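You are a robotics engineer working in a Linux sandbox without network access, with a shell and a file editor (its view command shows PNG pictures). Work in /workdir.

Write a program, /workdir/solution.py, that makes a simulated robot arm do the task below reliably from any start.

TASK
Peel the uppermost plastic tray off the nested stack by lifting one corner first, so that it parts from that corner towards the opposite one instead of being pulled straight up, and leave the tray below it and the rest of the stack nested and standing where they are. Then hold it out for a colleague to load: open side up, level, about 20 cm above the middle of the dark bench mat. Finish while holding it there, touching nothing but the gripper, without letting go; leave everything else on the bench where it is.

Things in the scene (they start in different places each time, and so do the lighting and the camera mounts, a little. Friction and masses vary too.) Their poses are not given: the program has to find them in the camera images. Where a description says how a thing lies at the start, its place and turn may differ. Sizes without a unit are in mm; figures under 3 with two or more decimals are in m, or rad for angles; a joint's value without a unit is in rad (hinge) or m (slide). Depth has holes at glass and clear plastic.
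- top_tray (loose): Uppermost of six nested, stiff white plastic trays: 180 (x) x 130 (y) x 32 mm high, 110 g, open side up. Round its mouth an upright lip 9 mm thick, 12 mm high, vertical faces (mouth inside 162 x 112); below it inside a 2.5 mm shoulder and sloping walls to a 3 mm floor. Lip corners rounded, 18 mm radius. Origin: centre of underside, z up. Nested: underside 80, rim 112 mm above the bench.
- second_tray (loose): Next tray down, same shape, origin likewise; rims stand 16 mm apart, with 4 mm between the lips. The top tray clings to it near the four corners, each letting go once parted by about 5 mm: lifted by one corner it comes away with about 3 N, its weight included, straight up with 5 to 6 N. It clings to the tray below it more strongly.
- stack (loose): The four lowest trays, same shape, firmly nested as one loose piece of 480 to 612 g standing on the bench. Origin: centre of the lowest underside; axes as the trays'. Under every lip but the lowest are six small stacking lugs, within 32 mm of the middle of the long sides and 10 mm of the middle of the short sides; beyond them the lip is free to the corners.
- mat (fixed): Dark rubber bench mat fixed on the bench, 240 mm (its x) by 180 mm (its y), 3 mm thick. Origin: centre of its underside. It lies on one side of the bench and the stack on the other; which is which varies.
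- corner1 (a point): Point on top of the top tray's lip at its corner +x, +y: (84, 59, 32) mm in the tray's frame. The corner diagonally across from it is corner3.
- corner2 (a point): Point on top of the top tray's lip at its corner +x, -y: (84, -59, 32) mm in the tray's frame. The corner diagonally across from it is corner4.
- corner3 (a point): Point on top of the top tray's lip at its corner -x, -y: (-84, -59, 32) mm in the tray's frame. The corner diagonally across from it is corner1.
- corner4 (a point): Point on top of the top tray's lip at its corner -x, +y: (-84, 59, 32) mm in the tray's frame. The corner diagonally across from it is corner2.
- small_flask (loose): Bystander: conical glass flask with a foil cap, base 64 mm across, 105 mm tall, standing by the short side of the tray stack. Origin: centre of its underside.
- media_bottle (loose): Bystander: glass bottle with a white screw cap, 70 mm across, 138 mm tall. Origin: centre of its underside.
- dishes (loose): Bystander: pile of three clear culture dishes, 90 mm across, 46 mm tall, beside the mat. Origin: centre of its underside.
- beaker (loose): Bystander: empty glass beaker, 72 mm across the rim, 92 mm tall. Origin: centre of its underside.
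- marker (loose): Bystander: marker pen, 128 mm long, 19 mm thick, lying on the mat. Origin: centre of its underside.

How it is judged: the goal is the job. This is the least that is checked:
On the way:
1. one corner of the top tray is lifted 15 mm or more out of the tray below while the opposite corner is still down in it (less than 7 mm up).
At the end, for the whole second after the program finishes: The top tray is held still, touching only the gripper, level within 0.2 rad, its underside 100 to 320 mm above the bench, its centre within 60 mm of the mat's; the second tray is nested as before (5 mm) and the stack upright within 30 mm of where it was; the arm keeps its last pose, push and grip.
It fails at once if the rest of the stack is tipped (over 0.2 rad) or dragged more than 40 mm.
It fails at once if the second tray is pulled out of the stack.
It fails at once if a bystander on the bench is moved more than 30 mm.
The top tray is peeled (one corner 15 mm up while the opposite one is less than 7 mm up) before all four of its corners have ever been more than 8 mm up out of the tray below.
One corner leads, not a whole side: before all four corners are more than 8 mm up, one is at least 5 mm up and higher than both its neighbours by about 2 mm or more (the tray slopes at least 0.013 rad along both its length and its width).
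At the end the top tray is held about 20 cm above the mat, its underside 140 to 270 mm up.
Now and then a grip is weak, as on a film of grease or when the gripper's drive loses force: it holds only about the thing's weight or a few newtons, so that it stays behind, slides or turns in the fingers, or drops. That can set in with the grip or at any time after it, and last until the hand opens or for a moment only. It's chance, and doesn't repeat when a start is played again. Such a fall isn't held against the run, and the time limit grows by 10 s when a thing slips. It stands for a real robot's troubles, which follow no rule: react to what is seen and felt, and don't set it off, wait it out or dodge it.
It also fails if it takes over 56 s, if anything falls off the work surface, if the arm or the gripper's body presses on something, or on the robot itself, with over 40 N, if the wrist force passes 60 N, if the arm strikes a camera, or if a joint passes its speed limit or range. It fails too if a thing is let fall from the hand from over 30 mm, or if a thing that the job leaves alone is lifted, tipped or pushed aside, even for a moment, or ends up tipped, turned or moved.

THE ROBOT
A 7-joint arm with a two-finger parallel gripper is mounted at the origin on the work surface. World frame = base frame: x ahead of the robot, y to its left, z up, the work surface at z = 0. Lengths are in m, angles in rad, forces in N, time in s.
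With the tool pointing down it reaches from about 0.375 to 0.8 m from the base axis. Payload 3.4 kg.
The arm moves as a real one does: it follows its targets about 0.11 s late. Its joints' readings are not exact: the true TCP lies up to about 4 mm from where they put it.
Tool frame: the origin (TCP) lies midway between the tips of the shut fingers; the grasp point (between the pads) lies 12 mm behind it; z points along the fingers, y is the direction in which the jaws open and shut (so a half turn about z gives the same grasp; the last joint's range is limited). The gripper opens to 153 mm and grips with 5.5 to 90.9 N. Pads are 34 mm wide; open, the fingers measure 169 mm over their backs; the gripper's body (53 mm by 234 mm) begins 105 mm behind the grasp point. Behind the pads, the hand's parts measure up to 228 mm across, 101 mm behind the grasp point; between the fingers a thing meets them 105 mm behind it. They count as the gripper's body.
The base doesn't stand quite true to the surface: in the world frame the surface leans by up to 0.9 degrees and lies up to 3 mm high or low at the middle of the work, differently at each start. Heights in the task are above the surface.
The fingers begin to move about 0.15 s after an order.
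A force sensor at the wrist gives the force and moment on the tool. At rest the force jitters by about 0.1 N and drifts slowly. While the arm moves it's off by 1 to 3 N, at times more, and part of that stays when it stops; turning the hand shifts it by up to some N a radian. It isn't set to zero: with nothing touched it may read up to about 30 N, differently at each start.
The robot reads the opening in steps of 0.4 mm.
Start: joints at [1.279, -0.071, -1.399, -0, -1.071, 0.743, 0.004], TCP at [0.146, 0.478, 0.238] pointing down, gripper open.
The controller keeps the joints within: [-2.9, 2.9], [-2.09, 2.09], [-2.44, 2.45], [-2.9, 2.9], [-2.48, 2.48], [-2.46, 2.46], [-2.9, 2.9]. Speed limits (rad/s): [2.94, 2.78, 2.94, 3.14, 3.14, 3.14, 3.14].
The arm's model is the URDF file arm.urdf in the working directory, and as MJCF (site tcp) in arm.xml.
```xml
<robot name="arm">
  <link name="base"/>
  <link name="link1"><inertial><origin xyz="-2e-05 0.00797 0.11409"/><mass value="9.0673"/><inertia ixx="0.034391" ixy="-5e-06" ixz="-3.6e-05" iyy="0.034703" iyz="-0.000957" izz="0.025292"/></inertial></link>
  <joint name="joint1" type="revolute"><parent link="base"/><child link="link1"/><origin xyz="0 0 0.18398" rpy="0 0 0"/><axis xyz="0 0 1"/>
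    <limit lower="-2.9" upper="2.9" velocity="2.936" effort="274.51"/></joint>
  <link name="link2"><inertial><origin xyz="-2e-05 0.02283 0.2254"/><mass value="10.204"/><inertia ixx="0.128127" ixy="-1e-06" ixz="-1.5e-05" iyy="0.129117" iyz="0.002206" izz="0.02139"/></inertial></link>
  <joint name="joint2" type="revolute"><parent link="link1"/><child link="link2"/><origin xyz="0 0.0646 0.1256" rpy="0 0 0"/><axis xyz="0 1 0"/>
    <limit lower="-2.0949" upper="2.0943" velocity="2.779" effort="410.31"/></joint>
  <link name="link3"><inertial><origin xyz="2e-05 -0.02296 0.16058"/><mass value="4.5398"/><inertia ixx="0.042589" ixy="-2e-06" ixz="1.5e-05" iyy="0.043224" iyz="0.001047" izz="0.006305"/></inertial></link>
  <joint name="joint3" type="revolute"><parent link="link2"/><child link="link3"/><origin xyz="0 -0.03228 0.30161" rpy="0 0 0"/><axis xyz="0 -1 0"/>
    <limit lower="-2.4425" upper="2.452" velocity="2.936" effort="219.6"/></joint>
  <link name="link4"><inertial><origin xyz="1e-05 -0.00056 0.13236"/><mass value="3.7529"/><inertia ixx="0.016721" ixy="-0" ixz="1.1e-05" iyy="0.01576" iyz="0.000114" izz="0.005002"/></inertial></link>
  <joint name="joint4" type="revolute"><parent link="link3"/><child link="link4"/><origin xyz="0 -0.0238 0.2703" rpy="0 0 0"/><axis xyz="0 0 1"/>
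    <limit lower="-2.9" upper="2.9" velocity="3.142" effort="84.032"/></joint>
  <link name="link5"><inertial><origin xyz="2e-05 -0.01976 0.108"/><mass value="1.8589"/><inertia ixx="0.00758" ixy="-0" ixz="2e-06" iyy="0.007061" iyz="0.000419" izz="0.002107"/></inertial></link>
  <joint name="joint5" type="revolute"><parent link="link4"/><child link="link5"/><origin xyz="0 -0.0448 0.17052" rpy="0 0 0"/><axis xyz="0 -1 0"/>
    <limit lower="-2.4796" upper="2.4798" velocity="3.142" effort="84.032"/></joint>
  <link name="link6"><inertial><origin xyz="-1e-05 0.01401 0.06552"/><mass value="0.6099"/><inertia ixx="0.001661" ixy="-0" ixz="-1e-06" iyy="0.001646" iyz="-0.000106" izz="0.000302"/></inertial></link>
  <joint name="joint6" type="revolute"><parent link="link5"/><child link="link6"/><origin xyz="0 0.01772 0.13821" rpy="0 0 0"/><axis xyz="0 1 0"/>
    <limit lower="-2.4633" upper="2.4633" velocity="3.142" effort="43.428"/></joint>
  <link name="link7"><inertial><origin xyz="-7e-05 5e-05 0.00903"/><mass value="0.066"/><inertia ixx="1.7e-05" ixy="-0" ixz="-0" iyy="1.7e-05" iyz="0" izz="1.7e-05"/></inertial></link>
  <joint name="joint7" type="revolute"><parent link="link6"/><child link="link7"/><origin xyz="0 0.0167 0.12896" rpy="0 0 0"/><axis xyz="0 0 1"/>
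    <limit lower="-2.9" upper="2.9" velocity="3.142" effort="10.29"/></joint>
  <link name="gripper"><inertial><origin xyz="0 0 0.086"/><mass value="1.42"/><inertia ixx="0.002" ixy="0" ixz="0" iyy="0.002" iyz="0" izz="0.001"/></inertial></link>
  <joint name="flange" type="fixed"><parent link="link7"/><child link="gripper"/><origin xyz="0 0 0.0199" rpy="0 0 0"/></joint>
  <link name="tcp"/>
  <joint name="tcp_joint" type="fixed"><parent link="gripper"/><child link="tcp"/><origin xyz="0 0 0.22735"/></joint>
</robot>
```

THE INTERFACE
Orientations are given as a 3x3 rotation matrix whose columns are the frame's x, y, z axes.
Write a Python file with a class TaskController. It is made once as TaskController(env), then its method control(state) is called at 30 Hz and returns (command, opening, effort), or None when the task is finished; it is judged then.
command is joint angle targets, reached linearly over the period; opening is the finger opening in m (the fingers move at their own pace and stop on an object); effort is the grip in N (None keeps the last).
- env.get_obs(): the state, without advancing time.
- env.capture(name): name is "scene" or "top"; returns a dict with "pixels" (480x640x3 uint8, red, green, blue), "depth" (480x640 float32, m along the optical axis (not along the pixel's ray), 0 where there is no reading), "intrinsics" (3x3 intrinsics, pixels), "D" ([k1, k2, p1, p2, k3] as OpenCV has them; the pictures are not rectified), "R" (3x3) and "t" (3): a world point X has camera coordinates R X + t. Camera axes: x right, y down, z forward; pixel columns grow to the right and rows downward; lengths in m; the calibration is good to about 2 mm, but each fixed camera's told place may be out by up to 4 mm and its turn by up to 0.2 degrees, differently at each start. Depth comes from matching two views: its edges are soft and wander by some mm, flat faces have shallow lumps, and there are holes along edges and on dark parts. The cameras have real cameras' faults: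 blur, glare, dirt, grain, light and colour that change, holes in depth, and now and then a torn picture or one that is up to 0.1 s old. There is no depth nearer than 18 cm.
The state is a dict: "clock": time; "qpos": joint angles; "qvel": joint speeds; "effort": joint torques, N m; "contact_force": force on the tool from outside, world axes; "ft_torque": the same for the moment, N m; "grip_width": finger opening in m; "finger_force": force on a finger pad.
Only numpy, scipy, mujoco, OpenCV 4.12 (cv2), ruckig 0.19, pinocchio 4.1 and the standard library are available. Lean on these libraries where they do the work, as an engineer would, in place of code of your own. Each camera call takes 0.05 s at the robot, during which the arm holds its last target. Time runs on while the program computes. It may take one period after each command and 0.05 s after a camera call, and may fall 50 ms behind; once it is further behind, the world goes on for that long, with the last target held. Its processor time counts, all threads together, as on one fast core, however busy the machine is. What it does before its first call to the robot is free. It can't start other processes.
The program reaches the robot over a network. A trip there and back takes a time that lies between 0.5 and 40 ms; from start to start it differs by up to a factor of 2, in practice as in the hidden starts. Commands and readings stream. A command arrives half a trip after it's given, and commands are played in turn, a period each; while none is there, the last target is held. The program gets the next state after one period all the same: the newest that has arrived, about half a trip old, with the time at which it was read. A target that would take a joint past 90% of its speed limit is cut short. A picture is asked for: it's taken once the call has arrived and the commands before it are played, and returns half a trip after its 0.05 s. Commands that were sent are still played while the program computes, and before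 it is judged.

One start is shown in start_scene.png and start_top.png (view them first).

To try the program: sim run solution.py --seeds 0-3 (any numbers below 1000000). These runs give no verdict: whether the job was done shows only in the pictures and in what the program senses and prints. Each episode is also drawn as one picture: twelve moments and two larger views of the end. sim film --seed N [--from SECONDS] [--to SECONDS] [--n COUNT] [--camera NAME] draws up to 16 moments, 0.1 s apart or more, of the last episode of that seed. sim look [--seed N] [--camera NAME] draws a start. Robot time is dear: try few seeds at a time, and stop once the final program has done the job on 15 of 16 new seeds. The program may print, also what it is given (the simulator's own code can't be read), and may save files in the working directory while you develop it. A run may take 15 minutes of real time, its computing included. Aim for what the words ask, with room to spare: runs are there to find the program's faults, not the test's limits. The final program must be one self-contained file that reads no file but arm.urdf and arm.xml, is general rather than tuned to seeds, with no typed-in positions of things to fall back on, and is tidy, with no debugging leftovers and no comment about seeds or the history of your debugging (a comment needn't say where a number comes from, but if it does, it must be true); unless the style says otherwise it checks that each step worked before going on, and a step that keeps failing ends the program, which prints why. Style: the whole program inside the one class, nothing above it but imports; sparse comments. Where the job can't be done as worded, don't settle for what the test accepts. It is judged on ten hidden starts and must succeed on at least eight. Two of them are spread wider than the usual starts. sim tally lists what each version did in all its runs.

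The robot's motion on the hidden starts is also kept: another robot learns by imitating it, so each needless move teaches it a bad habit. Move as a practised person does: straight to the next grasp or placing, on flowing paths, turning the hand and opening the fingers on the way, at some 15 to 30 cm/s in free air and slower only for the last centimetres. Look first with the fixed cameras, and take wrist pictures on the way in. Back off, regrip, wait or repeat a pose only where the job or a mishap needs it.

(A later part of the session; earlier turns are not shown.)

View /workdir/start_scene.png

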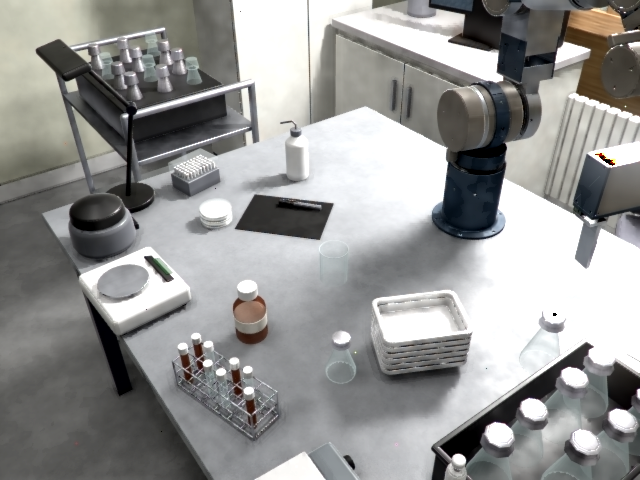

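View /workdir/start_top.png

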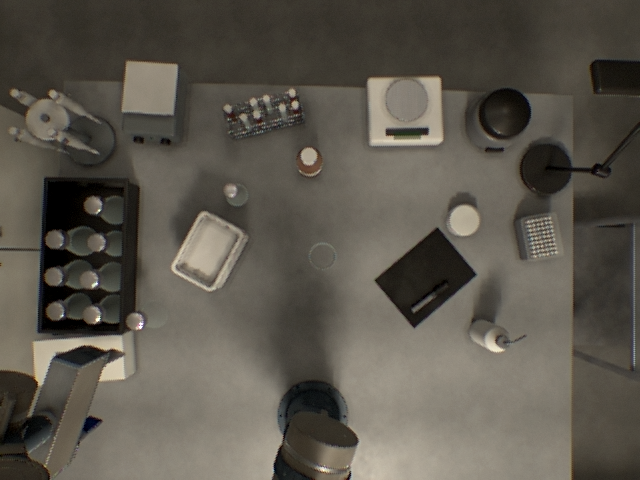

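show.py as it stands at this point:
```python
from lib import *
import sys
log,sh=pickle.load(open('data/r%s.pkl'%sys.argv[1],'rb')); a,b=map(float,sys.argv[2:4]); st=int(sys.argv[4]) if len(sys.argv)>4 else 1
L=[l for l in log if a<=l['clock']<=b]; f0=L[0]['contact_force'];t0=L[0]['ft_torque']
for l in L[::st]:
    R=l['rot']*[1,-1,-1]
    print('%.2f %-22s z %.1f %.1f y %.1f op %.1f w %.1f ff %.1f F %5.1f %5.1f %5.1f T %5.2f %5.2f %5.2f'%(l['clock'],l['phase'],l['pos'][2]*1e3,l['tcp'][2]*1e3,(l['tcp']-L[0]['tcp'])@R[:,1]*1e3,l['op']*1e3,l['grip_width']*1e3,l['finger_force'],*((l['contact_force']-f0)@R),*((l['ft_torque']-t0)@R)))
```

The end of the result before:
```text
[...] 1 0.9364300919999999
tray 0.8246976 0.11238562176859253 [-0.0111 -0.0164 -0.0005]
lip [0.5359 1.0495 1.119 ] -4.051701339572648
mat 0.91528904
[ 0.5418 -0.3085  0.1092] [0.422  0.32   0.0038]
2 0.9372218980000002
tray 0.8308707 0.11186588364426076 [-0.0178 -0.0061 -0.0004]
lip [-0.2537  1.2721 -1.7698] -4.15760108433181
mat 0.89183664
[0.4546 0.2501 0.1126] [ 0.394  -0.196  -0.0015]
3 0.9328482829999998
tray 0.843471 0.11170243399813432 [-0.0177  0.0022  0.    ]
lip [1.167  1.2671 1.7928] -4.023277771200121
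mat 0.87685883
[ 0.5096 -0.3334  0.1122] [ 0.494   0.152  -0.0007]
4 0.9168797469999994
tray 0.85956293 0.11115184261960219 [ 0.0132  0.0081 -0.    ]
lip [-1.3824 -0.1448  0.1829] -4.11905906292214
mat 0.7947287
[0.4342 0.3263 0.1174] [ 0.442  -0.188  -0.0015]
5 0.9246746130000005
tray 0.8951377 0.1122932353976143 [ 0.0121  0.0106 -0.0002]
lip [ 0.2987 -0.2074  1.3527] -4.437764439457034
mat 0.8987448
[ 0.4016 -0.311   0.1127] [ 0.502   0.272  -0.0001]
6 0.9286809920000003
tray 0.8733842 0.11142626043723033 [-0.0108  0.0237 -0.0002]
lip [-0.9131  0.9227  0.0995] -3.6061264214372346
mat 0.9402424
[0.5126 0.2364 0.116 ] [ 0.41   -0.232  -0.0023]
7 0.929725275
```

```bash
cd /workdir; cat solution.py wrap.txt > dev.py; sim run dev.py --seeds 0-1; ls pics
```

```text
seed 0: ran (14.45 s, 0.39 s of it while the program computed)
  peaks (forces smoothed over 0.04 s; joint_speed as a share of its limit): {'wrist_N': 9.53, 'joint_speed': 0.19}
  printed:
    tray 0.8799384 0.11214415437626556 [ 0.001  -0.0027 -0.    ]
    lip [-1.0393  1.0095  1.3314] -4.501849571287374
    mat 0.5836839
    [ 0.4662 -0.342   0.1089] [0.438  0.208  0.0026]
    touch [0.1663 0.016  4.3561]
    LOG /workdir/data/r88213294.pkl
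seed 1: ran (13.07 s, 0.37 s of it while the program computed)
  peaks (forces smoothed over 0.04 s; joint_speed as a share of its limit): {'wrist_N': 14.96, 'joint_speed': 0.29}
  printed:
    tray 0.85232365 0.11233783131087871 [ 0.0017  0.0138 -0.0001]
    lip [ 0.2288 -0.3052 -0.0449] -4.279512681799355
    mat 0.9089563
    [0.5983 0.1411 0.1109] [ 0.43   -0.332  -0.0004]
    touch [0.1332 0.2045 0.6011]
    LOG /workdir/data/r88212578.pkl
seed 0 drawn, picture: /workdir/pics/film_10_0.png
seed 1 drawn, picture: /workdir/pics/film_10_1.png
2 run
a.png
b.png
film_10_0.png
film_10_1.png
scene.png
top.png
```

View /workdir/pics/film_10_1.png

```bash
cd /workdir; python show.py 88212578 3.8 9.5; python show.py 88212578 9.5 14 5; echo; python show.py 88213294 5.3 11 2
```

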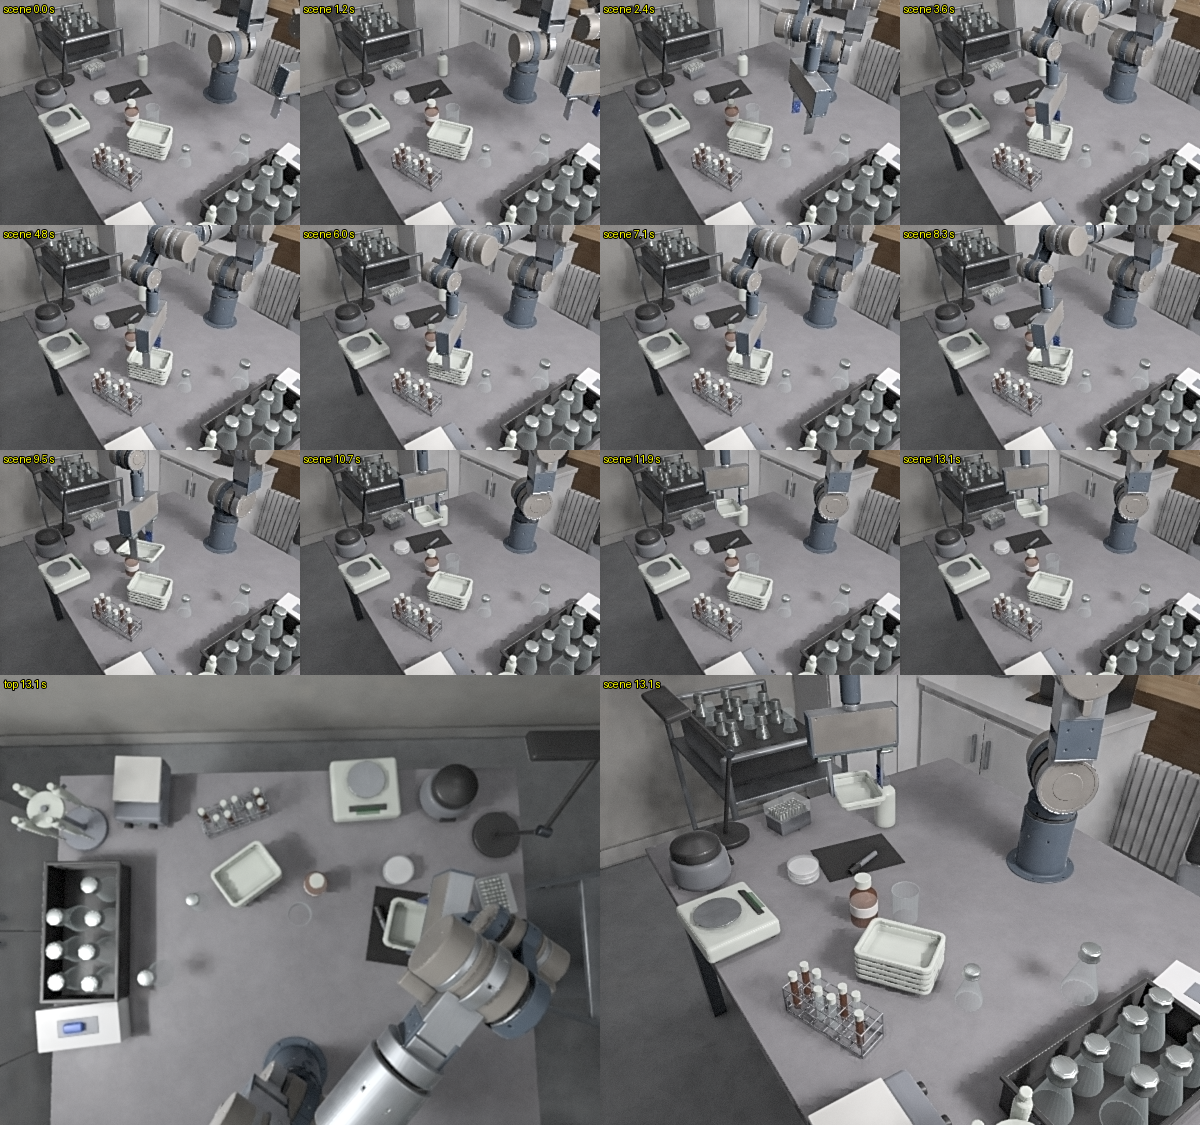

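```text
3.81 touch:grasp            z 118.1 121.9 y 0.0 op 120.0 w 120.0 ff 0.0 F   0.0   0.0   0.0 T  0.00  0.00  0.00
3.84 touch:grasp            z 117.7 121.4 y 0.0 op 120.0 w 120.0 ff 0.0 F   0.2  -0.1   0.0 T -0.01 -0.01 -0.02
3.88 touch:grasp            z 117.3 120.9 y 0.2 op 120.0 w 120.0 ff 0.0 F   0.4  -0.1  -0.3 T -0.00 -0.02  0.00
3.91 touch:grasp            z 116.9 120.2 y 0.3 op 120.0 w 120.0 ff 0.0 F   0.5   0.6   0.1 T -0.00 -0.01  0.00
3.94 touch:grasp            z 116.5 119.6 y 0.5 op 120.0 w 120.0 ff 0.0 F   0.0   0.5  -0.9 T  0.00 -0.01 -0.01
3.98 touch:grasp            z 116.1 118.9 y 0.7 op 120.0 w 120.0 ff 0.0 F   0.5   0.4  -0.5 T  0.00 -0.01  0.00
4.01 touch:grasp            z 115.7 118.2 y 0.9 op 120.0 w 120.0 ff 0.0 F   0.5   0.1  -0.4 T  0.00 -0.01 -0.01
4.04 touch:grasp            z 115.3 117.7 y 1.0 op 120.0 w 120.0 ff 0.0 F   0.5  -0.1   0.1 T  0.01 -0.02 -0.00
4.08 touch:grasp            z 114.9 117.1 y 1.1 op 120.0 w 120.0 ff 0.0 F   0.2  -0.0  -0.1 T  0.02 -0.01  0.00
4.11 touch:grasp            z 114.5 116.6 y 1.1 op 120.0 w 120.0 ff 0.0 F  -0.1  -0.4  -0.1 T -0.00 -0.02 -0.00
4.14 touch:grasp            z 114.1 116.1 y 1.2 op 120.0 w 120.0 ff 0.0 F   0.1  -0.4   0.3 T -0.01 -0.01 -0.01
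4.17 touch:grasp            z 113.7 115.7 y 1.2 op 120.0 w 120.0 ff 0.0 F  -0.1  -0.0   0.2 T -0.00 -0.02 -0.02
4.21 touch:grasp            z 113.3 115.3 y 1.2 op 120.0 w 120.0 ff 0.0 F  -0.4  -0.0   0.0 T -0.00  0.00 -0.00
4.24 touch:grasp            z 112.9 114.9 y 1.2 op 120.0 w 120.0 ff 0.0 F  -0.1  -0.0  -0.0 T -0.00  0.00  0.00
4.28 touch:grasp            z 112.5 114.5 y 1.2 op 120.0 w 120.0 ff 0.0 F  -0.2  -0.2   0.0 T  0.00 -0.01  0.01
4.31 touch:grasp            z 112.1 114.1 y 1.2 op 120.0 w 120.0 ff 0.0 F  -0.4  -0.2   0.1 T  0.00 -0.02 -0.01
4.34 touch:grasp            z 111.7 113.7 y 1.2 op 120.0 w 120.0 ff 0.0 F  -0.2   0.1   0.3 T -0.00 -0.01 -0.01
4.38 touch:grasp            z 111.3 113.3 y 1.2 op 120.0 w 120.0 ff 0.0 F  -0.1  -0.1   0.6 T -0.00 -0.02 -0.00
4.41 touch:grasp            z 110.9 112.9 y 1.2 op 120.0 w 120.0 ff 0.0 F   0.2   0.3   0.8 T -0.00 -0.01 -0.01
4.44 touch:grasp            z 110.5 112.5 y 1.2 op 120.0 w 120.0 ff 0.0 F  -0.2   0.3   0.3 T -0.00 -0.01 -0.00
4.47 touch:grasp            z 110.1 112.1 y 1.2 op 120.0 w 120.0 ff 0.0 F  -0.1   0.1   0.3 T  0.01 -0.01 -0.00
4.51 touch:grasp            z 109.7 111.6 y 1.2 op 120.0 w 120.0 ff 0.9 F   0.0   0.4   1.7 T -0.08 -0.01  0.01
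4.54 open:grasp             z 112.5 111.5 y 1.1 op 153.0 w 120.0 ff 6.6 F   1.3   2.6  13.2 T  0.02 -0.27  0.05
4.58 open:grasp             z 112.5 111.4 y 1.1 op 153.0 w 120.0 ff 7.8 F   1.5   3.8  15.7 T  0.34 -0.34  0.04
4.61 open:grasp             z 112.5 111.4 y 1.1 op 153.0 w 120.0 ff 7.8 F   1.8   4.1  15.4 T  0.40 -0.37  0.05
4.64 open:grasp             z 112.5 111.5 y 1.0 op 153.0 w 120.0 ff 6.4 F   1.7   4.1  12.9 T  0.50 -0.41  0.05
4.67 open:grasp             z 112.5 111.6 y 1.0 op 153.0 w 120.0 ff 1.9 F   0.8   2.7   3.6 T  0.31 -0.27  0.06
4.71 open:grasp             z 112.5 111.7 y 0.8 op 153.0 w 120.0 ff 0.0 F  -0.8   0.2   0.1 T -0.02 -0.00 -0.00
4.74 open:grasp             z 112.5 111.9 y 0.7 op 153.0 w 121.5 ff 0.0 F  -0.3  -0.0   0.1 T  0.01 -0.02 -0.00
4.78 open:grasp             z 112.5 111.9 y 0.7 op 153.0 w 126.2 ff 0.0 F   0.0   0.1   0.3 T -0.00 -0.03  0.01
4.81 open:grasp             z 112.5 111.9 y 0.6 op 153.0 w 132.1 ff 0.0 F  -0.1   0.0   0.2 T  0.00 -0.01 -0.00
4.84 open:grasp             z 112.5 112.0 y 0.7 op 153.0 w 138.8 ff 0.0 F  -0.1  -0.0   0.1 T -0.00 -0.00 -0.01
4.88 down:grasp/glide       z 112.5 112.0 y 0.7 op 153.0 w 145.4 ff 0.0 F  -0.0  -0.1   0.3 T  0.00 -0.02  0.00
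4.91 down:grasp/glide       z 112.4 112.0 y 0.8 op 153.0 w 149.4 ff 0.0 F  -0.0   0.2   0.1 T  0.02 -0.01 -0.01
4.94 down:grasp/glide       z 112.1 112.1 y 0.8 op 153.0 w 150.9 ff 0.0 F  -0.2  -0.2   0.2 T -0.00 -0.02 -0.00
4.97 down:grasp/glide       z 111.5 112.1 y 0.8 op 153.0 w 152.1 ff 0.0 F  -0.2   0.3   0.3 T  0.01 -0.02 -0.01
5.01 down:grasp/glide       z 110.6 112.1 y 0.9 op 153.0 w 152.5 ff 0.0 F   0.1   0.2   0.2 T  0.00 -0.03  0.01
5.04 down:grasp/glide       z 109.4 112.2 y 0.9 op 153.0 w 152.5 ff 0.0 F  -0.0   0.1   0.5 T -0.01 -0.01 -0.00
5.08 down:grasp/glide       z 108.0 112.2 y 0.9 op 153.0 w 152.9 ff 0.0 F   0.0   0.1   0.2 T -0.01 -0.02  0.01
5.11 down:grasp/glide       z 106.5 112.1 y 0.9 op 153.0 w 152.9 ff 0.0 F  -0.3  -0.1   0.6 T -0.03 -0.00  0.01
5.14 down:grasp/glide       z 105.0 111.7 y 1.0 op 153.0 w 152.9 ff 0.0 F  -0.4   0.2   1.0 T  0.02 -0.01  0.00
5.17 down:grasp/glide       z 103.6 111.1 y 0.9 op 153.0 w 152.9 ff 0.0 F  -0.3   0.4   1.0 T  0.02 -0.00 -0.00
5.21 down:grasp/glide       z 102.4 110.1 y 0.8 op 153.0 w 152.9 ff 0.0 F  -0.1  -0.2   0.7 T  0.00 -0.01 -0.01
5.24 down:grasp/glide       z 101.5 108.8 y 0.7 op 153.0 w 152.9 ff 0.0 F   0.5  -0.7   0.0 T -0.01 -0.01  0.01
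5.28 down:grasp/glide       z 100.9 107.2 y 0.8 op 153.0 w 152.9 ff 0.0 F  -0.7  -0.2   0.2 T -0.02  0.01 -0.01
5.31 down:grasp/glide       z 100.6 105.4 y 1.0 op 153.0 w 152.9 ff 0.0 F   0.2   0.4   0.3 T -0.02 -0.02 -0.02
5.34 down:grasp/glide       z 100.5 103.7 y 1.4 op 153.0 w 152.9 ff 0.0 F  -0.2   0.7   0.0 T  0.00 -0.01 -0.01
5.38 down:grasp/glide       z 100.5 102.1 y 1.7 op 153.0 w 152.9 ff 0.0 F  -0.2   0.5  -1.1 T  0.01 -0.01 -0.00
5.41 close:grasp            z 100.5 100.8 y 2.1 op 152.0 w 152.9 ff 0.0 F  -0.2   0.7  -0.9 T -0.00 -0.02 -0.01
5.44 close:grasp            z 100.5 99.9 y 2.3 op 151.0 w 152.9 ff 0.0 F  -0.3   0.1  -0.3 T  0.01 -0.02  0.00
5.47 close:grasp            z 100.5 99.5 y 2.4 op 150.0 w 152.9 ff 0.0 F  -0.1   0.4  -0.2 T  0.01 -0.02  0.01
5.51 close:grasp            z 100.5 99.4 y 2.3 op 149.0 w 152.9 ff 0.0 F  -0.2   0.2   0.1 T  0.02 -0.02 -0.00
5.54 close:grasp            z 100.5 99.4 y 2.1 op 148.0 w 152.9 ff 0.0 F  -0.4  -0.4   0.7 T -0.01 -0.01 -0.00
5.58 close:grasp            z 100.5 99.5 y 1.9 op 147.0 w 152.9 ff 0.0 F  -0.3  -0.1   0.3 T -0.01 -0.01 -0.01
5.61 close:grasp            z 100.5 99.6 y 1.8 op 146.0 w 152.5 ff 0.0 F   0.0   0.1   0.2 T -0.01 -0.00 -0.00
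5.64 close:grasp            z 100.5 99.7 y 1.7 op 145.0 w 151.7 ff 0.0 F  -0.2  -0.1   0.1 T -0.01 -0.01  0.01
5.67 close:grasp            z 100.5 99.8 y 1.6 op 144.0 w 150.9 ff 0.0 F  -0.1  -0.0   0.3 T  0.02 -0.02  0.01
5.71 close:grasp            z 100.5 99.9 y 1.4 op 143.0 w 150.1 ff 0.0 F  -0.1   0.3  -0.1 T  0.00 -0.02  0.00
5.74 close:grasp            z 100.5 100.0 y 1.4 op 142.0 w 149.0 ff 0.0 F   0.2   0.2   0.3 T  0.00 -0.01 -0.00
5.78 close:grasp            z 100.5 100.0 y 1.3 op 141.0 w 148.2 ff 0.0 F   0.2   0.2   0.3 T  0.00 -0.01  0.01
5.81 close:grasp            z 100.5 100.0 y 1.3 op 140.0 w 147.0 ff 0.0 F  -0.1   0.4   0.3 T -0.00 -0.02  0.01
5.84 close:grasp            z 100.5 100.0 y 1.3 op 139.0 w 146.2 ff 0.0 F  -0.4   0.1   0.3 T  0.00 -0.01  0.01
5.88 close:grasp            z 100.5 100.1 y 1.3 op 138.0 w 145.0 ff 0.0 F  -0.2   0.4   0.3 T  0.01 -0.01 -0.00
5.91 close:grasp            z 100.5 100.1 y 1.3 op 137.0 w 144.3 ff 0.0 F   0.1   0.2   0.1 T  0.00 -0.01 -0.00
5.94 close:grasp            z 100.5 100.1 y 1.3 op 136.0 w 143.1 ff 0.0 F   0.1   0.3   0.4 T  0.00 -0.02 -0.00
5.97 close:grasp            z 100.5 100.2 y 1.2 op 135.0 w 142.3 ff 0.0 F   0.1   0.5   0.3 T -0.00 -0.02 -0.01
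6.01 close:grasp            z 100.5 100.2 y 1.2 op 134.0 w 141.1 ff 0.0 F   0.0   0.3   0.4 T  0.01 -0.02  0.00
6.04 close:grasp            z 100.5 100.3 y 1.2 op 133.0 w 140.3 ff 0.0 F  -0.2   0.3   0.4 T  0.00 -0.00 -0.00
6.08 close:grasp            z 100.5 100.3 y 1.2 op 132.0 w 139.2 ff 0.0 F  -0.2   0.3   0.6 T  0.00 -0.01 -0.00
6.11 close:grasp            z 100.5 100.4 y 1.2 op 131.0 w 138.0 ff 0.0 F   0.1   0.3   0.4 T -0.00 -0.02 -0.00
6.14 close:grasp            z 100.5 100.4 y 1.1 op 130.0 w 137.2 ff 0.0 F   0.0   0.3   0.3 T  0.01 -0.01 -0.01
6.17 close:grasp            z 100.5 100.4 y 1.2 op 129.0 w 136.0 ff 0.0 F   0.0   0.4   0.3 T  0.01 -0.02 -0.01
6.21 close:grasp            z 100.5 100.4 y 1.1 op 128.0 w 135.2 ff 0.0 F  -0.0   0.2   0.4 T  0.01 -0.02 -0.01
6.24 close:grasp            z 100.5 100.4 y 1.1 op 127.0 w 134.1 ff 0.0 F  -0.1   0.3   0.4 T  0.01 -0.02  0.01
6.28 close:grasp            z 100.5 100.4 y 1.1 op 126.0 w 133.3 ff 0.3 F   0.3  -0.3   0.2 T -0.12 -0.07  0.01
6.31 close:grasp            z 100.5 100.4 y 1.0 op 125.0 w 132.1 ff 0.5 F   0.6  -1.0  -0.5 T -0.21 -0.15  0.03
6.34 close:grasp            z 100.5 100.5 y 0.8 op 124.0 w 131.3 ff 0.8 F   0.8  -1.5  -1.1 T -0.35 -0.10  0.01
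6.38 close:grasp            z 100.5 100.4 y 0.6 op 123.0 w 130.1 ff 0.7 F   0.7  -1.0  -1.1 T -0.26 -0.07 -0.01
6.41 close:grasp            z 100.5 100.5 y 0.6 op 122.0 w 129.8 ff 40.0 F  -0.1  -0.8  -1.2 T -0.25  0.02  0.02
6.44 close:grasp            z 100.5 100.5 y 0.6 op 122.0 w 129.8 ff 40.0 F  -0.1  -1.1  -1.3 T -0.24  0.00  0.03
6.47 close:grasp            z 100.5 100.5 y 0.6 op 122.0 w 129.8 ff 40.0 F  -0.1  -1.2  -1.1 T -0.26  0.00  0.01
6.51 close:grasp            z 100.5 100.5 y 0.6 op 122.0 w 129.8 ff 40.0 F  -0.2  -1.1  -1.1 T -0.24 -0.01  0.02
6.54 close:grasp            z 100.5 100.5 y 0.6 op 122.0 w 129.8 ff 40.0 F   0.1  -0.8  -1.2 T -0.24  0.00  0.02
6.58 close:grasp            z 100.5 100.5 y 0.6 op 122.0 w 129.8 ff 40.0 F   0.2  -0.8  -1.0 T -0.25  0.01  0.02
6.61 close:grasp            z 100.5 100.5 y 0.6 op 122.0 w 129.8 ff 40.0 F  -0.0  -1.0  -1.2 T -0.24  0.00  0.02
6.64 close:grasp            z 100.5 100.5 y 0.6 op 122.0 w 129.8 ff 40.0 F  -0.0  -0.9  -1.1 T -0.25  0.00  0.02
6.67 close:grasp            z 100.5 100.5 y 0.6 op 122.0 w 129.8 ff 40.0 F  -0.2  -1.0  -1.3 T -0.26  0.01  0.02
6.71 close:grasp            z 100.5 100.5 y 0.5 op 122.0 w 129.8 ff 40.0 F   0.1  -1.0  -1.1 T -0.24 -0.01  0.02
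6.74 close:grasp            z 100.5 100.5 y 0.6 op 122.0 w 129.8 ff 40.0 F  -0.1  -1.0  -1.1 T -0.25 -0.01  0.02
6.78 close:grasp            z 100.5 100.5 y 0.6 op 122.0 w 129.8 ff 40.0 F  -0.1  -1.1  -1.1 T -0.24  0.00  0.03
6.81 close:grasp            z 100.5 100.5 y 0.6 op 122.0 w 129.8 ff 40.0 F   0.0  -1.2  -1.3 T -0.25 -0.01  0.03
6.84 close:grasp            z 100.5 100.5 y 0.5 op 122.0 w 129.8 ff 40.0 F  -0.0  -0.8  -1.2 T -0.25 -0.00  0.03
6.88 close:grasp            z 100.5 100.5 y 0.6 op 122.0 w 129.8 ff 40.0 F   0.1  -1.0  -1.2 T -0.25  0.00  0.03
6.91 peel:peel              z 100.5 100.5 y 0.6 op 122.0 w 129.8 ff 40.0 F  -0.1  -0.9  -1.1 T -0.25 -0.00  0.02
6.94 peel:peel              z 100.5 100.5 y 0.6 op 122.0 w 129.8 ff 40.0 F  -0.0  -1.2  -1.2 T -0.26 -0.01  0.03
6.97 peel:peel              z 100.5 100.5 y 0.6 op 122.0 w 129.8 ff 40.0 F   0.0  -0.8  -1.1 T -0.23  0.00  0.03
7.01 peel:peel              z 100.6 100.5 y 0.6 op 122.0 w 129.8 ff 40.0 F  -0.3  -0.9  -1.2 T -0.24  0.01  0.04
7.04 peel:peel              z 100.7 100.5 y 0.6 op 122.0 w 129.8 ff 40.0 F   0.0  -1.0  -1.2 T -0.24 -0.00  0.02
7.08 peel:peel              z 100.9 100.5 y 0.6 op 122.0 w 129.8 ff 40.0 F   0.0  -1.0  -1.4 T -0.26  0.00  0.02
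7.11 peel:peel              z 101.1 100.5 y 0.6 op 122.0 w 129.8 ff 40.0 F   0.2  -1.1  -2.7 T -0.32  0.00  0.02
7.14 peel:peel              z 101.4 100.6 y 0.7 op 122.0 w 129.8 ff 40.0 F  -0.8  -0.2  -2.9 T -0.16  0.21 -0.02
7.17 peel:peel              z 101.8 100.7 y 0.6 op 122.0 w 129.8 ff 40.0 F  -0.9  -0.1  -3.1 T -0.11  0.27 -0.01
7.21 peel:peel              z 102.2 100.8 y 0.6 op 122.0 w 129.8 ff 40.0 F  -1.2   0.4  -3.1 T -0.06  0.31 -0.00
7.24 peel:peel              z 102.6 101.1 y 0.5 op 122.0 w 129.8 ff 40.0 F  -1.5   0.4  -3.2 T -0.02  0.29  0.00
7.28 peel:peel              z 103.1 101.5 y 0.5 op 122.0 w 129.8 ff 40.0 F  -1.8   0.5  -2.9 T  0.01  0.27 -0.02
7.31 peel:peel              z 103.6 101.8 y 0.5 op 122.0 w 129.8 ff 40.0 F  -1.1   0.7  -2.3 T  0.03  0.24  0.00
7.34 peel:peel              z 104.1 102.2 y 0.6 op 122.0 w 129.8 ff 40.0 F  -0.6   0.7  -2.5 T  0.02  0.21  0.02
7.38 peel:peel              z 104.6 102.6 y 0.7 op 122.0 w 129.8 ff 40.0 F  -0.6   0.5  -2.5 T  0.01  0.17  0.02
7.41 peel:peel              z 105.1 103.1 y 0.9 op 122.0 w 129.8 ff 40.0 F  -0.9   0.5  -2.3 T -0.05  0.10  0.02
7.44 peel:peel              z 105.6 103.5 y 1.0 op 122.0 w 129.8 ff 40.0 F   0.2  -1.1  -1.5 T -0.36  0.02 -0.04
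7.47 peel:peel              z 106.1 104.0 y 1.0 op 122.0 w 129.8 ff 40.0 F  -0.3  -0.8  -1.5 T -0.21  0.01 -0.05
7.51 peel:peel              z 106.6 104.5 y 1.1 op 122.0 w 129.8 ff 40.0 F  -0.5  -0.4  -1.5 T -0.27  0.02 -0.03
7.54 peel:peel              z 107.2 105.1 y 1.3 op 122.0 w 129.8 ff 40.0 F   0.0   0.6  -1.4 T  0.01 -0.03  0.01
7.58 peel:peel              z 107.7 105.6 y 1.6 op 122.0 w 129.8 ff 40.0 F  -0.1   0.3  -1.9 T -0.05 -0.05  0.03
7.61 peel:peel              z 108.2 106.1 y 1.8 op 122.0 w 129.8 ff 40.0 F   0.1  -0.3  -2.4 T -0.14 -0.12  0.05
7.64 peel:peel              z 108.7 106.5 y 1.8 op 122.0 w 129.8 ff 40.0 F  -0.2   0.1  -1.8 T -0.11 -0.04  0.03
7.67 peel:peel              z 109.2 107.0 y 1.8 op 122.0 w 129.8 ff 40.0 F  -1.2  -0.1  -1.7 T -0.11 -0.01  0.03
7.71 peel:peel              z 109.7 107.5 y 1.8 op 122.0 w 129.8 ff 40.0 F  -0.6  -0.9  -0.9 T -0.02  0.05 -0.06
7.74 peel:peel              z 110.2 108.0 y 1.8 op 122.0 w 129.8 ff 40.0 F  -0.8  -0.1  -0.3 T -0.13  0.09  0.06
7.78 peel:peel              z 110.7 108.5 y 1.9 op 122.0 w 129.8 ff 40.0 F  -0.8  -0.6  -0.7 T -0.17  0.07  0.07
7.81 peel:peel              z 111.2 109.0 y 1.9 op 122.0 w 129.8 ff 40.0 F   0.3  -1.1  -0.6 T -0.28 -0.00  0.08
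7.84 peel:peel              z 111.6 109.5 y 1.9 op 122.0 w 129.8 ff 40.0 F   0.3  -0.5  -0.6 T -0.10  0.13  0.05
7.88 peel:peel              z 112.0 110.0 y 1.9 op 122.0 w 129.8 ff 40.0 F  -0.5  -0.7  -1.2 T -0.14  0.13  0.07
7.91 peel:peel              z 112.4 110.5 y 2.0 op 122.0 w 129.8 ff 40.0 F  -0.8  -0.3  -0.7 T -0.11  0.14  0.07
7.94 peel:peel              z 112.7 111.0 y 2.0 op 122.0 w 129.8 ff 40.0 F  -1.1  -0.7  -0.3 T -0.12  0.15  0.07
7.97 peel:peel              z 112.9 111.4 y 2.0 op 122.0 w 129.8 ff 40.0 F  -0.8  -0.9  -0.6 T -0.14  0.14  0.08
8.01 peel:peel              z 113.1 111.8 y 2.1 op 122.0 w 129.8 ff 40.0 F  -0.2  -0.6  -0.6 T -0.16  0.15  0.07
8.04 peel:peel              z 113.2 112.2 y 2.1 op 122.0 w 129.8 ff 40.0 F  -0.4  -0.4  -1.4 T -0.19  0.12  0.08
8.07 peel:peel              z 113.2 112.5 y 2.1 op 122.0 w 129.8 ff 40.0 F   0.1  -0.5  -0.8 T -0.19  0.12  0.07
8.11 peel:peel              z 113.3 112.8 y 2.2 op 122.0 w 129.8 ff 40.0 F  -0.4  -0.8  -0.9 T -0.19  0.08  0.07
8.14 peel:peel              z 113.3 113.0 y 2.3 op 122.0 w 129.8 ff 40.0 F  -0.4  -0.9  -0.7 T -0.19  0.08  0.07
8.18 peel:peel              z 113.3 113.1 y 2.3 op 122.0 w 129.8 ff 40.0 F  -0.3  -0.8  -0.8 T -0.19  0.10  0.06
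8.21 peel:peel              z 113.3 113.2 y 2.3 op 122.0 w 129.8 ff 40.0 F  -0.4  -0.8  -1.4 T -0.15  0.13  0.06
8.24 peel:peel              z 113.3 113.2 y 2.3 op 122.0 w 129.8 ff 40.0 F  -0.6  -0.5  -1.0 T -0.10  0.19  0.07
< truncated lines 135-136 >
...peel:peel              z 113.3 113.3 y 2.3 op 122.0 w 129.8 ff 40.0 F  -0.2  -0.3  -0.6 T -0.03  0.18  0.05
8.34 peel:peel              z 113.3 113.3 y 2.3 op 122.0 w 129.8 ff 40.0 F  -0.9  -0.3  -0.8 T -0.02  0.17  0.04
8.38 carry:carry/glide      z 113.3 113.3 y 2.3 op 122.0 w 129.8 ff 40.0 F  -0.5  -0.0  -0.6 T  0.00  0.18  0.03
8.48 carry:carry/glide      z 113.4 113.3 y 2.2 op 122.0 w 129.8 ff 40.0 F  -0.6  -0.0  -0.9 T  0.04  0.17  0.02
8.52 carry:carry/glide      z 113.8 113.3 y 2.3 op 122.0 w 129.8 ff 40.0 F  -0.4   0.2  -0.6 T  0.04  0.16  0.03
8.55 carry:carry/glide      z 114.5 113.2 y 2.3 op 122.0 w 129.8 ff 40.0 F  -0.5  -0.1  -0.7 T  0.04  0.17  0.04
8.58 carry:carry/glide      z 115.6 113.2 y 2.3 op 122.0 w 129.8 ff 40.0 F  -0.5   0.1  -0.8 T  0.05  0.17  0.02
8.62 carry:carry/glide      z 117.3 113.3 y 2.2 op 122.0 w 129.8 ff 40.0 F  -0.6   0.0  -0.7 T  0.03  0.18  0.01
8.65 carry:carry/glide      z 119.6 113.3 y 2.3 op 122.0 w 129.8 ff 40.0 F  -0.6  -0.2  -1.1 T -0.03  0.18  0.05
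8.68 carry:carry/glide      z 122.6 113.4 y 2.3 op 122.0 w 129.8 ff 40.0 F  -0.7  -0.6  -1.7 T -0.12  0.18  0.06
8.72 carry:carry/glide      z 126.2 113.9 y 2.4 op 122.0 w 129.8 ff 40.0 F  -0.7  -0.6  -2.0 T -0.19  0.17  0.07
8.75 carry:carry/glide      z 130.6 114.8 y 2.7 op 122.0 w 129.8 ff 40.0 F  -1.0  -1.0  -2.0 T -0.16  0.16  0.08
8.78 carry:carry/glide      z 135.5 116.4 y 3.0 op 122.0 w 129.8 ff 40.0 F  -1.0  -0.8  -2.5 T -0.12  0.15  0.06
8.82 carry:carry/glide      z 141.2 118.6 y 3.2 op 122.0 w 129.8 ff 40.0 F  -1.4   0.8  -1.9 T  0.13  0.17 -0.01
8.85 carry:carry/glide      z 147.5 121.7 y 3.4 op 122.0 w 129.8 ff 40.0 F  -1.5   1.0  -1.7 T  0.13  0.15  0.01
8.88 carry:carry/glide      z 154.5 125.5 y 3.1 op 122.0 w 129.8 ff 40.0 F  -1.2   1.4  -2.3 T  0.13  0.14 -0.00
8.92 carry:carry/glide      z 162.1 130.2 y 2.7 op 122.0 w 129.8 ff 40.0 F   0.7   1.7  -2.8 T  0.12  0.17  0.01
8.95 carry:carry/glide      z 170.3 135.6 y 2.1 op 122.0 w 129.8 ff 40.0 F  -0.2   1.1  -2.8 T  0.10  0.16  0.00
8.98 carry:carry/glide      z 178.9 141.8 y 1.4 op 122.0 w 129.8 ff 40.0 F  -1.0   0.9  -1.9 T  0.10  0.15  0.01
9.02 carry:carry/glide      z 187.7 148.6 y 0.8 op 122.0 w 129.8 ff 40.0 F  -1.1   1.5  -3.1 T  0.09  0.15  0.01
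9.05 carry:carry/glide      z 196.5 156.0 y 0.2 op 122.0 w 129.8 ff 40.0 F  -1.6  -0.8  -2.6 T  0.08  0.13 -0.00
9.08 carry:carry/glide      z 205.0 164.0 y -0.2 op 122.0 w 129.8 ff 40.0 F  -1.3   0.5  -1.9 T  0.08  0.12  0.00
9.12 carry:carry/glide      z 212.4 172.5 y -0.6 op 122.0 w 129.8 ff 40.0 F   0.2   0.4  -0.8 T  0.07  0.11 -0.01
9.15 carry:carry/glide      z 218.3 181.2 y -0.7 op 122.0 w 129.8 ff 40.0 F   0.5  -0.3  -0.1 T  0.05  0.07  0.00
9.18 carry:carry/glide      z 222.6 190.2 y -0.6 op 122.0 w 129.8 ff 40.0 F   1.0  -0.8  -0.5 T  0.04  0.02 -0.00
9.22 carry:carry/glide      z 225.6 199.1 y -0.2 op 122.0 w 129.8 ff 40.0 F   0.8  -1.3   0.7 T  0.03 -0.01  0.02
9.25 carry:carry/glide      z 227.7 207.7 y 0.7 op 122.0 w 129.8 ff 40.0 F   1.1  -2.1   1.0 T  0.02 -0.05  0.01
9.28 carry:carry/glide      z 229.2 215.6 y 2.0 op 122.0 w 129.8 ff 40.0 F   1.4  -2.1   1.4 T -0.02 -0.08  0.02
9.32 carry:carry/glide      z 230.2 222.1 y 4.1 op 122.0 w 129.8 ff 40.0 F   1.1  -1.4   0.0 T -0.03 -0.05 -0.00
9.35 carry:carry/glide      z 230.8 227.2 y 6.9 op 122.0 w 129.8 ff 40.0 F   0.1   0.7   1.5 T -0.02  0.01  0.01
9.38 carry:carry/glide      z 231.2 230.8 y 10.5 op 122.0 w 129.8 ff 40.0 F   1.0   1.6   0.9 T  0.01  0.07 -0.00
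9.42 carry:carry/glide      z 231.4 233.1 y 14.5 op 122.0 w 129.8 ff 40.0 F   1.3   0.0  -0.8 T  0.06  0.11  0.00
9.45 carry:carry/glide      z 231.5 234.4 y 18.7 op 122.0 w 129.8 ff 40.0 F   1.9   0.3  -0.6 T  0.09  0.14 -0.01
9.48 carry:carry/glide      z 231.4 235.0 y 22.8 op 122.0 w 129.8 ff 40.0 F   0.8   0.1  -1.4 T  0.11  0.14 -0.02
9.52 carry:carry/glide      z 231.3 235.2 y 0.0 op 122.0 w 129.8 ff 40.0 F   0.0   0.0   0.0 T  0.00  0.00  0.00
9.68 carry:carry/glide      z 230.4 233.9 y 21.0 op 122.0 w 129.8 ff 40.0 F  -1.4  -1.7   0.3 T  0.02 -0.03 -0.02
9.85 carry:carry/glide      z 229.5 232.9 y 36.4 op 122.0 w 129.8 ff 40.0 F  -0.2  -1.4   1.1 T  0.03 -0.05 -0.03
10.02 carry:carry/glide      z 228.6 232.0 y 48.4 op 122.0 w 129.8 ff 40.0 F   1.8  -1.9  -1.2 T  0.03 -0.08 -0.04
10.18 carry:carry/glide      z 227.7 231.1 y 56.9 op 122.0 w 129.8 ff 40.0 F   2.5  -1.4   2.5 T  0.05 -0.10 -0.07
10.35 carry:carry/glide      z 226.8 230.2 y 61.2 op 122.0 w 129.8 ff 40.0 F   0.6  -2.8   0.6 T  0.07 -0.14 -0.09
10.52 carry:carry/glide      z 225.8 229.2 y 61.4 op 122.0 w 129.8 ff 40.0 F  -0.7  -2.7  -1.4 T  0.05 -0.17 -0.09
10.68 carry:carry/glide      z 224.9 228.3 y 57.6 op 122.0 w 129.8 ff 40.0 F   0.4  -0.8   0.6 T  0.07 -0.17 -0.09
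10.85 carry:carry/glide      z 224.1 227.4 y 53.9 op 122.0 w 129.8 ff 40.0 F   4.2   1.0   1.5 T  0.12 -0.13 -0.11
11.02 carry:carry/glide      z 223.7 226.6 y 54.6 op 122.0 w 129.8 ff 40.0 F   1.6  -0.4   0.2 T  0.16 -0.08 -0.11
11.18 carry:carry/glide      z 223.6 225.5 y 58.6 op 122.0 w 129.8 ff 40.0 F   2.6  -0.7   0.4 T  0.15 -0.09 -0.12
11.35 carry:carry            z 223.6 224.2 y 61.0 op 122.0 w 129.8 ff 40.0 F   3.4  -1.6  -0.4 T  0.12 -0.14 -0.12
11.52 carry:carry            z 223.6 224.0 y 61.1 op 122.0 w 129.8 ff 40.0 F   3.2  -1.7  -0.0 T  0.11 -0.19 -0.13

5.33 touch:grasp            z 116.1 119.8 y 0.0 op 120.0 w 120.0 ff 0.0 F   0.0   0.0   0.0 T  0.00  0.00  0.00
5.39 touch:grasp            z 115.3 118.7 y 0.2 op 120.0 w 120.0 ff 0.0 F   0.4   0.5   0.1 T -0.01 -0.00  0.00
5.46 touch:grasp            z 114.5 117.4 y 0.6 op 120.0 w 120.0 ff 0.0 F  -0.4   0.4   0.5 T -0.01 -0.01  0.01
5.53 touch:grasp            z 113.7 116.1 y 0.9 op 120.0 w 120.0 ff 0.0 F  -0.3   0.1   0.6 T -0.00 -0.01  0.01
5.59 touch:grasp            z 112.9 115.0 y 1.1 op 120.0 w 120.0 ff 0.0 F   0.2   0.8   0.4 T -0.01 -0.02 -0.00
5.66 touch:grasp            z 112.1 114.0 y 1.2 op 120.0 w 120.0 ff 0.0 F   0.3  -0.1   0.3 T -0.00 -0.00  0.00
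5.72 open:grasp             z 114.2 113.2 y 1.2 op 153.0 w 120.0 ff 3.7 F   0.3   0.9   7.1 T -0.19 -0.08  0.03
5.79 open:grasp             z 114.2 113.0 y 0.8 op 153.0 w 120.0 ff 5.3 F   0.8   2.4  10.9 T  0.05 -0.17  0.06
5.86 open:grasp             z 114.2 113.2 y 0.8 op 153.0 w 120.0 ff 1.9 F   0.6   2.5   4.0 T  0.36 -0.10  0.01
5.92 open:grasp             z 114.2 113.5 y 0.6 op 153.0 w 122.7 ff 0.0 F   0.2  -0.3   0.7 T -0.01 -0.01  0.01
5.99 open:grasp             z 114.2 113.6 y 0.6 op 153.0 w 133.7 ff 0.0 F   0.5  -0.2   0.1 T -0.01  0.00 -0.00
6.06 down:grasp/glide       z 114.2 113.7 y 0.9 op 153.0 w 146.6 ff 0.0 F   0.2  -0.0   0.2 T -0.00 -0.01  0.00
6.12 down:grasp/glide       z 113.8 113.7 y 1.0 op 153.0 w 151.3 ff 0.0 F   0.2   0.1   0.1 T -0.02 -0.00  0.00
6.19 down:grasp/glide       z 112.3 113.8 y 1.1 op 153.0 w 152.5 ff 0.0 F   0.1   0.1  -0.1 T -0.01 -0.02  0.01
6.26 down:grasp/glide       z 109.7 113.8 y 1.1 op 153.0 w 152.9 ff 0.0 F   0.2   0.1   0.2 T -0.01 -0.02  0.01
6.33 down:grasp/glide       z 106.7 113.4 y 1.1 op 153.0 w 152.9 ff 0.0 F  -0.3   0.4   1.2 T  0.01 -0.01  0.00
6.39 down:grasp/glide       z 104.1 111.7 y 0.8 op 153.0 w 152.9 ff 0.0 F  -0.2  -0.1   0.7 T -0.02 -0.01  0.01
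6.46 down:grasp/glide       z 102.6 108.7 y 0.8 op 153.0 w 152.9 ff 0.0 F  -0.2  -0.0   0.1 T -0.00 -0.01  0.00
6.53 down:grasp/glide       z 102.2 105.2 y 1.5 op 153.0 w 152.9 ff 0.0 F  -1.0   0.5  -0.1 T -0.01 -0.01  0.01
6.59 close:grasp            z 102.2 102.4 y 2.3 op 152.0 w 152.9 ff 0.0 F  -0.1   0.5  -0.8 T  0.01 -0.01 -0.01
6.66 close:grasp            z 102.2 101.2 y 2.5 op 150.0 w 152.9 ff 0.0 F   0.4  -0.0  -0.1 T  0.02 -0.03  0.00
6.72 close:grasp            z 102.2 101.2 y 2.2 op 148.0 w 152.9 ff 0.0 F   0.2  -0.2   0.4 T -0.02 -0.01  0.01
6.79 close:grasp            z 102.2 101.4 y 1.9 op 146.0 w 152.5 ff 0.0 F   0.1   0.2   0.1 T  0.00  0.00  0.01
6.86 close:grasp            z 102.2 101.6 y 1.6 op 144.0 w 150.9 ff 0.0 F   0.1   0.3   0.4 T -0.00 -0.01  0.00
6.92 close:grasp            z 102.2 101.8 y 1.4 op 142.0 w 149.0 ff 0.0 F   0.4   0.5   0.3 T -0.02 -0.02  0.01
6.99 close:grasp            z 102.2 101.9 y 1.4 op 140.0 w 147.0 ff 0.0 F   0.4   0.1   0.4 T -0.02 -0.02  0.01
7.06 close:grasp            z 102.2 101.8 y 1.4 op 138.0 w 145.0 ff 0.0 F   0.3   0.2   0.1 T -0.02 -0.01  0.01
7.12 close:grasp            z 102.2 101.9 y 1.3 op 136.0 w 143.1 ff 0.0 F   0.1   0.3   0.2 T -0.00 -0.01  0.01
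7.19 close:grasp            z 102.2 101.9 y 1.3 op 134.0 w 141.1 ff 0.0 F   0.3   0.2   0.5 T  0.00 -0.02  0.01
7.26 close:grasp            z 102.2 102.0 y 1.3 op 132.0 w 139.2 ff 0.0 F   0.2   0.4   0.2 T -0.02 -0.03  0.02
7.33 close:grasp            z 102.2 102.1 y 1.3 op 130.0 w 136.8 ff 0.0 F   0.4   0.0   0.3 T  0.00 -0.01 -0.00
7.39 close:grasp            z 102.2 102.2 y 1.2 op 128.0 w 134.8 ff 0.2 F   0.6  -0.4   0.3 T -0.11 -0.07  0.01
7.46 close:grasp            z 102.2 102.2 y 0.9 op 126.0 w 132.9 ff 0.8 F   1.2  -1.0  -0.8 T -0.31 -0.20  0.03
7.53 close:grasp            z 102.2 102.2 y 0.7 op 124.0 w 130.9 ff 0.8 F   0.4  -1.6  -1.2 T -0.32 -0.04 -0.00
7.59 close:grasp            z 102.2 102.2 y 0.6 op 122.0 w 129.8 ff 40.0 F   0.4  -0.8  -1.1 T -0.12 -0.04 -0.00
7.66 close:grasp            z 102.2 102.2 y 0.6 op 122.0 w 129.8 ff 40.0 F   0.5  -0.8  -0.9 T -0.12 -0.04 -0.00
7.72 close:grasp            z 102.2 102.2 y 0.6 op 122.0 w 129.8 ff 40.0 F   0.2  -0.8  -0.8 T -0.12 -0.04 -0.00
7.79 close:grasp            z 102.2 102.2 y 0.7 op 122.0 w 129.8 ff 40.0 F   0.4  -0.9  -1.0 T -0.11 -0.05  0.01
7.86 close:grasp            z 102.2 102.2 y 0.6 op 122.0 w 129.8 ff 40.0 F   0.3  -0.8  -0.9 T -0.13 -0.05  0.01
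7.92 close:grasp            z 102.2 102.2 y 0.7 op 122.0 w 129.8 ff 40.0 F   0.4  -0.8  -0.8 T -0.13 -0.05  0.01
7.99 close:grasp            z 102.2 102.2 y 0.7 op 122.0 w 129.8 ff 40.0 F   0.3  -0.9  -0.9 T -0.12 -0.04  0.01
8.06 close:grasp            z 102.2 102.2 y 0.6 op 122.0 w 129.8 ff 40.0 F   0.4  -1.0  -1.0 T -0.11 -0.05  0.01
8.12 peel:peel              z 102.2 102.2 y 0.7 op 122.0 w 129.8 ff 40.0 F   0.4  -0.8  -1.8 T -0.16 -0.04  0.02
8.19 peel:peel              z 102.3 102.2 y 0.7 op 122.0 w 129.8 ff 40.0 F   0.5  -0.9  -1.8 T -0.15 -0.04 -0.01
8.26 peel:peel              z 102.6 102.2 y 0.7 op 122.0 w 129.8 ff 40.0 F   0.6  -1.2  -3.2 T -0.21 -0.09 -0.00
8.32 peel:peel              z 103.1 102.5 y 0.7 op 122.0 w 129.8 ff 40.0 F   0.4  -0.6  -2.9 T -0.14 -0.22 -0.01
8.39 peel:peel              z 103.9 102.9 y 0.6 op 122.0 w 129.8 ff 40.0 F   1.0  -0.3  -2.4 T -0.06 -0.32 -0.01
8.46 peel:peel              z 104.8 103.3 y 0.7 op 122.0 w 129.8 ff 40.0 F   1.2  -0.0  -2.4 T -0.06 -0.33 -0.01
8.53 peel:peel              z 105.8 103.8 y 0.9 op 122.0 w 129.8 ff 40.0 F   1.3  -0.1  -2.9 T -0.10 -0.28 -0.01
8.59 peel:peel              z 106.9 104.6 y 1.1 op 122.0 w 129.8 ff 40.0 F   0.4  -0.8  -3.4 T -0.20 -0.17 -0.01
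8.66 peel:peel              z 107.9 105.7 y 1.2 op 122.0 w 129.8 ff 40.0 F  -0.9  -1.5  -2.9 T -0.31 -0.08  0.05
8.72 peel:peel              z 108.9 106.9 y 1.7 op 122.0 w 129.8 ff 40.0 F   0.1  -1.2  -1.3 T -0.10  0.00 -0.02
8.79 peel:peel              z 109.9 107.9 y 1.8 op 122.0 w 129.8 ff 40.0 F   0.3  -1.0  -1.8 T -0.05 -0.05 -0.02
8.86 peel:peel              z 110.9 109.0 y 1.7 op 122.0 w 129.8 ff 40.0 F   0.0   0.0  -2.3 T -0.06 -0.10 -0.02
8.93 peel:peel              z 111.9 110.0 y 1.7 op 122.0 w 129.8 ff 40.0 F  -0.5  -0.6  -0.4 T -0.21 -0.07 -0.04
8.99 peel:peel              z 112.9 110.9 y 1.8 op 122.0 w 129.8 ff 40.0 F  -0.6  -0.6  -0.1 T -0.10 -0.19 -0.03
9.06 peel:peel              z 113.7 111.8 y 1.9 op 122.0 w 129.8 ff 40.0 F  -0.4  -0.0  -0.7 T -0.07 -0.23 -0.03
9.12 peel:peel              z 114.4 112.8 y 1.9 op 122.0 w 129.8 ff 40.0 F   0.0  -0.9  -0.2 T -0.09 -0.22 -0.03
9.19 peel:peel              z 114.8 113.6 y 2.0 op 122.0 w 129.8 ff 40.0 F  -0.5  -1.1  -0.7 T -0.12 -0.21 -0.04
9.26 peel:peel              z 115.0 114.3 y 2.1 op 122.0 w 129.8 ff 40.0 F  -0.1  -0.8  -0.4 T -0.10 -0.20 -0.03
9.32 peel:peel              z 115.0 114.8 y 2.2 op 122.0 w 129.8 ff 40.0 F   0.2  -1.0  -0.5 T -0.09 -0.22 -0.02
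9.39 peel:peel              z 115.0 115.0 y 2.1 op 122.0 w 129.8 ff 40.0 F   0.3  -0.4  -0.4 T -0.04 -0.29 -0.03
9.46 peel:peel              z 115.0 115.1 y 2.1 op 122.0 w 129.8 ff 40.0 F   0.2  -0.5  -0.3 T  0.05 -0.30 -0.00
9.53 peel:peel              z 115.0 115.1 y 2.1 op 122.0 w 129.8 ff 40.0 F   0.2  -0.4  -0.6 T  0.08 -0.28 -0.00
9.67 carry:carry/glide      z 115.2 115.1 y 2.1 op 122.0 w 129.8 ff 40.0 F  -0.1   0.0  -0.4 T  0.13 -0.27  0.01
9.73 carry:carry/glide      z 116.2 115.1 y 2.1 op 122.0 w 129.8 ff 40.0 F   0.2  -0.1  -0.5 T  0.13 -0.28  0.01
9.80 carry:carry/glide      z 119.0 115.1 y 2.1 op 122.0 w 129.8 ff 40.0 F   0.2  -0.2  -0.6 T  0.10 -0.27  0.00
9.87 carry:carry/glide      z 124.3 115.4 y 2.1 op 122.0 w 129.8 ff 40.0 F  -0.1  -0.3  -1.1 T  0.05 -0.25  0.01
9.93 carry:carry/glide      z 132.2 116.8 y 2.4 op 122.0 w 129.8 ff 40.0 F   0.3  -0.2  -1.9 T -0.11 -0.23 -0.03
10.00 carry:carry/glide      z 142.8 120.8 y 3.1 op 122.0 w 129.8 ff 40.0 F   1.3   0.8  -2.1 T  0.21 -0.29  0.03
10.07 carry:carry/glide      z 156.0 128.0 y 2.9 op 122.0 w 129.8 ff 40.0 F   1.4   0.5  -2.5 T  0.17 -0.30  0.03
10.13 carry:carry/glide      z 171.8 138.5 y 1.8 op 122.0 w 129.8 ff 40.0 F   1.3  -0.2  -3.7 T  0.15 -0.27  0.03
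10.20 carry:carry/glide      z 189.1 151.8 y 0.4 op 122.0 w 129.8 ff 40.0 F   1.2   1.2  -2.0 T  0.17 -0.25  0.03
10.27 carry:carry/glide      z 206.3 167.5 y -1.1 op 122.0 w 129.8 ff 40.0 F  -1.0   1.9  -1.9 T  0.16 -0.22  0.02
10.33 carry:carry/glide      z 219.6 184.8 y -3.0 op 122.0 w 129.8 ff 40.0 F  -1.2  -0.8  -2.1 T  0.18 -0.17  0.02
10.40 carry:carry/glide      z 227.2 202.6 y -5.6 op 122.0 w 129.8 ff 40.0 F  -1.1   1.7   1.0 T  0.21 -0.08  0.01
10.47 carry:carry/glide      z 231.1 218.6 y -9.9 op 122.0 w 129.8 ff 40.0 F  -0.7  -1.0   1.1 T  0.16 -0.07  0.01
10.53 carry:carry/glide      z 233.2 229.8 y -15.3 op 122.0 w 129.8 ff 40.0 F  -2.1  -1.7   2.7 T  0.13 -0.11  0.02
10.60 carry:carry/glide      z 234.2 235.5 y -20.8 op 122.0 w 129.8 ff 40.0 F  -1.5  -1.8   0.8 T  0.11 -0.24  0.03
10.67 carry:carry/glide      z 234.5 237.7 y -26.5 op 122.0 w 129.8 ff 40.0 F  -1.6  -2.6   2.5 T  0.11 -0.32  0.02
10.73 carry:carry/glide      z 234.4 238.0 y -32.8 op 122.0 w 129.8 ff 40.0 F  -1.5  -2.3   0.1 T  0.08 -0.29  0.03
10.80 carry:carry/glide      z 234.1 237.8 y -40.1 op 122.0 w 129.8 ff 40.0 F  -2.9   1.1   0.2 T  0.07 -0.30  0.02
10.87 carry:carry/glide      z 233.8 237.5 y -48.4 op 122.0 w 129.8 ff 40.0 F  -1.8   0.7  -0.8 T  0.05 -0.28  0.00
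10.93 carry:carry/glide      z 233.5 237.2 y -57.4 op 122.0 w 129.8 ff 40.0 F  -2.1  -2.1  -1.5 T  0.02 -0.27  0.04
11.00 carry:carry/glide      z 233.2 236.8 y -67.1 op 122.0 w 129.8 ff 40.0 F  -0.9  -2.1  -1.5 T  0.01 -0.27  0.02
```

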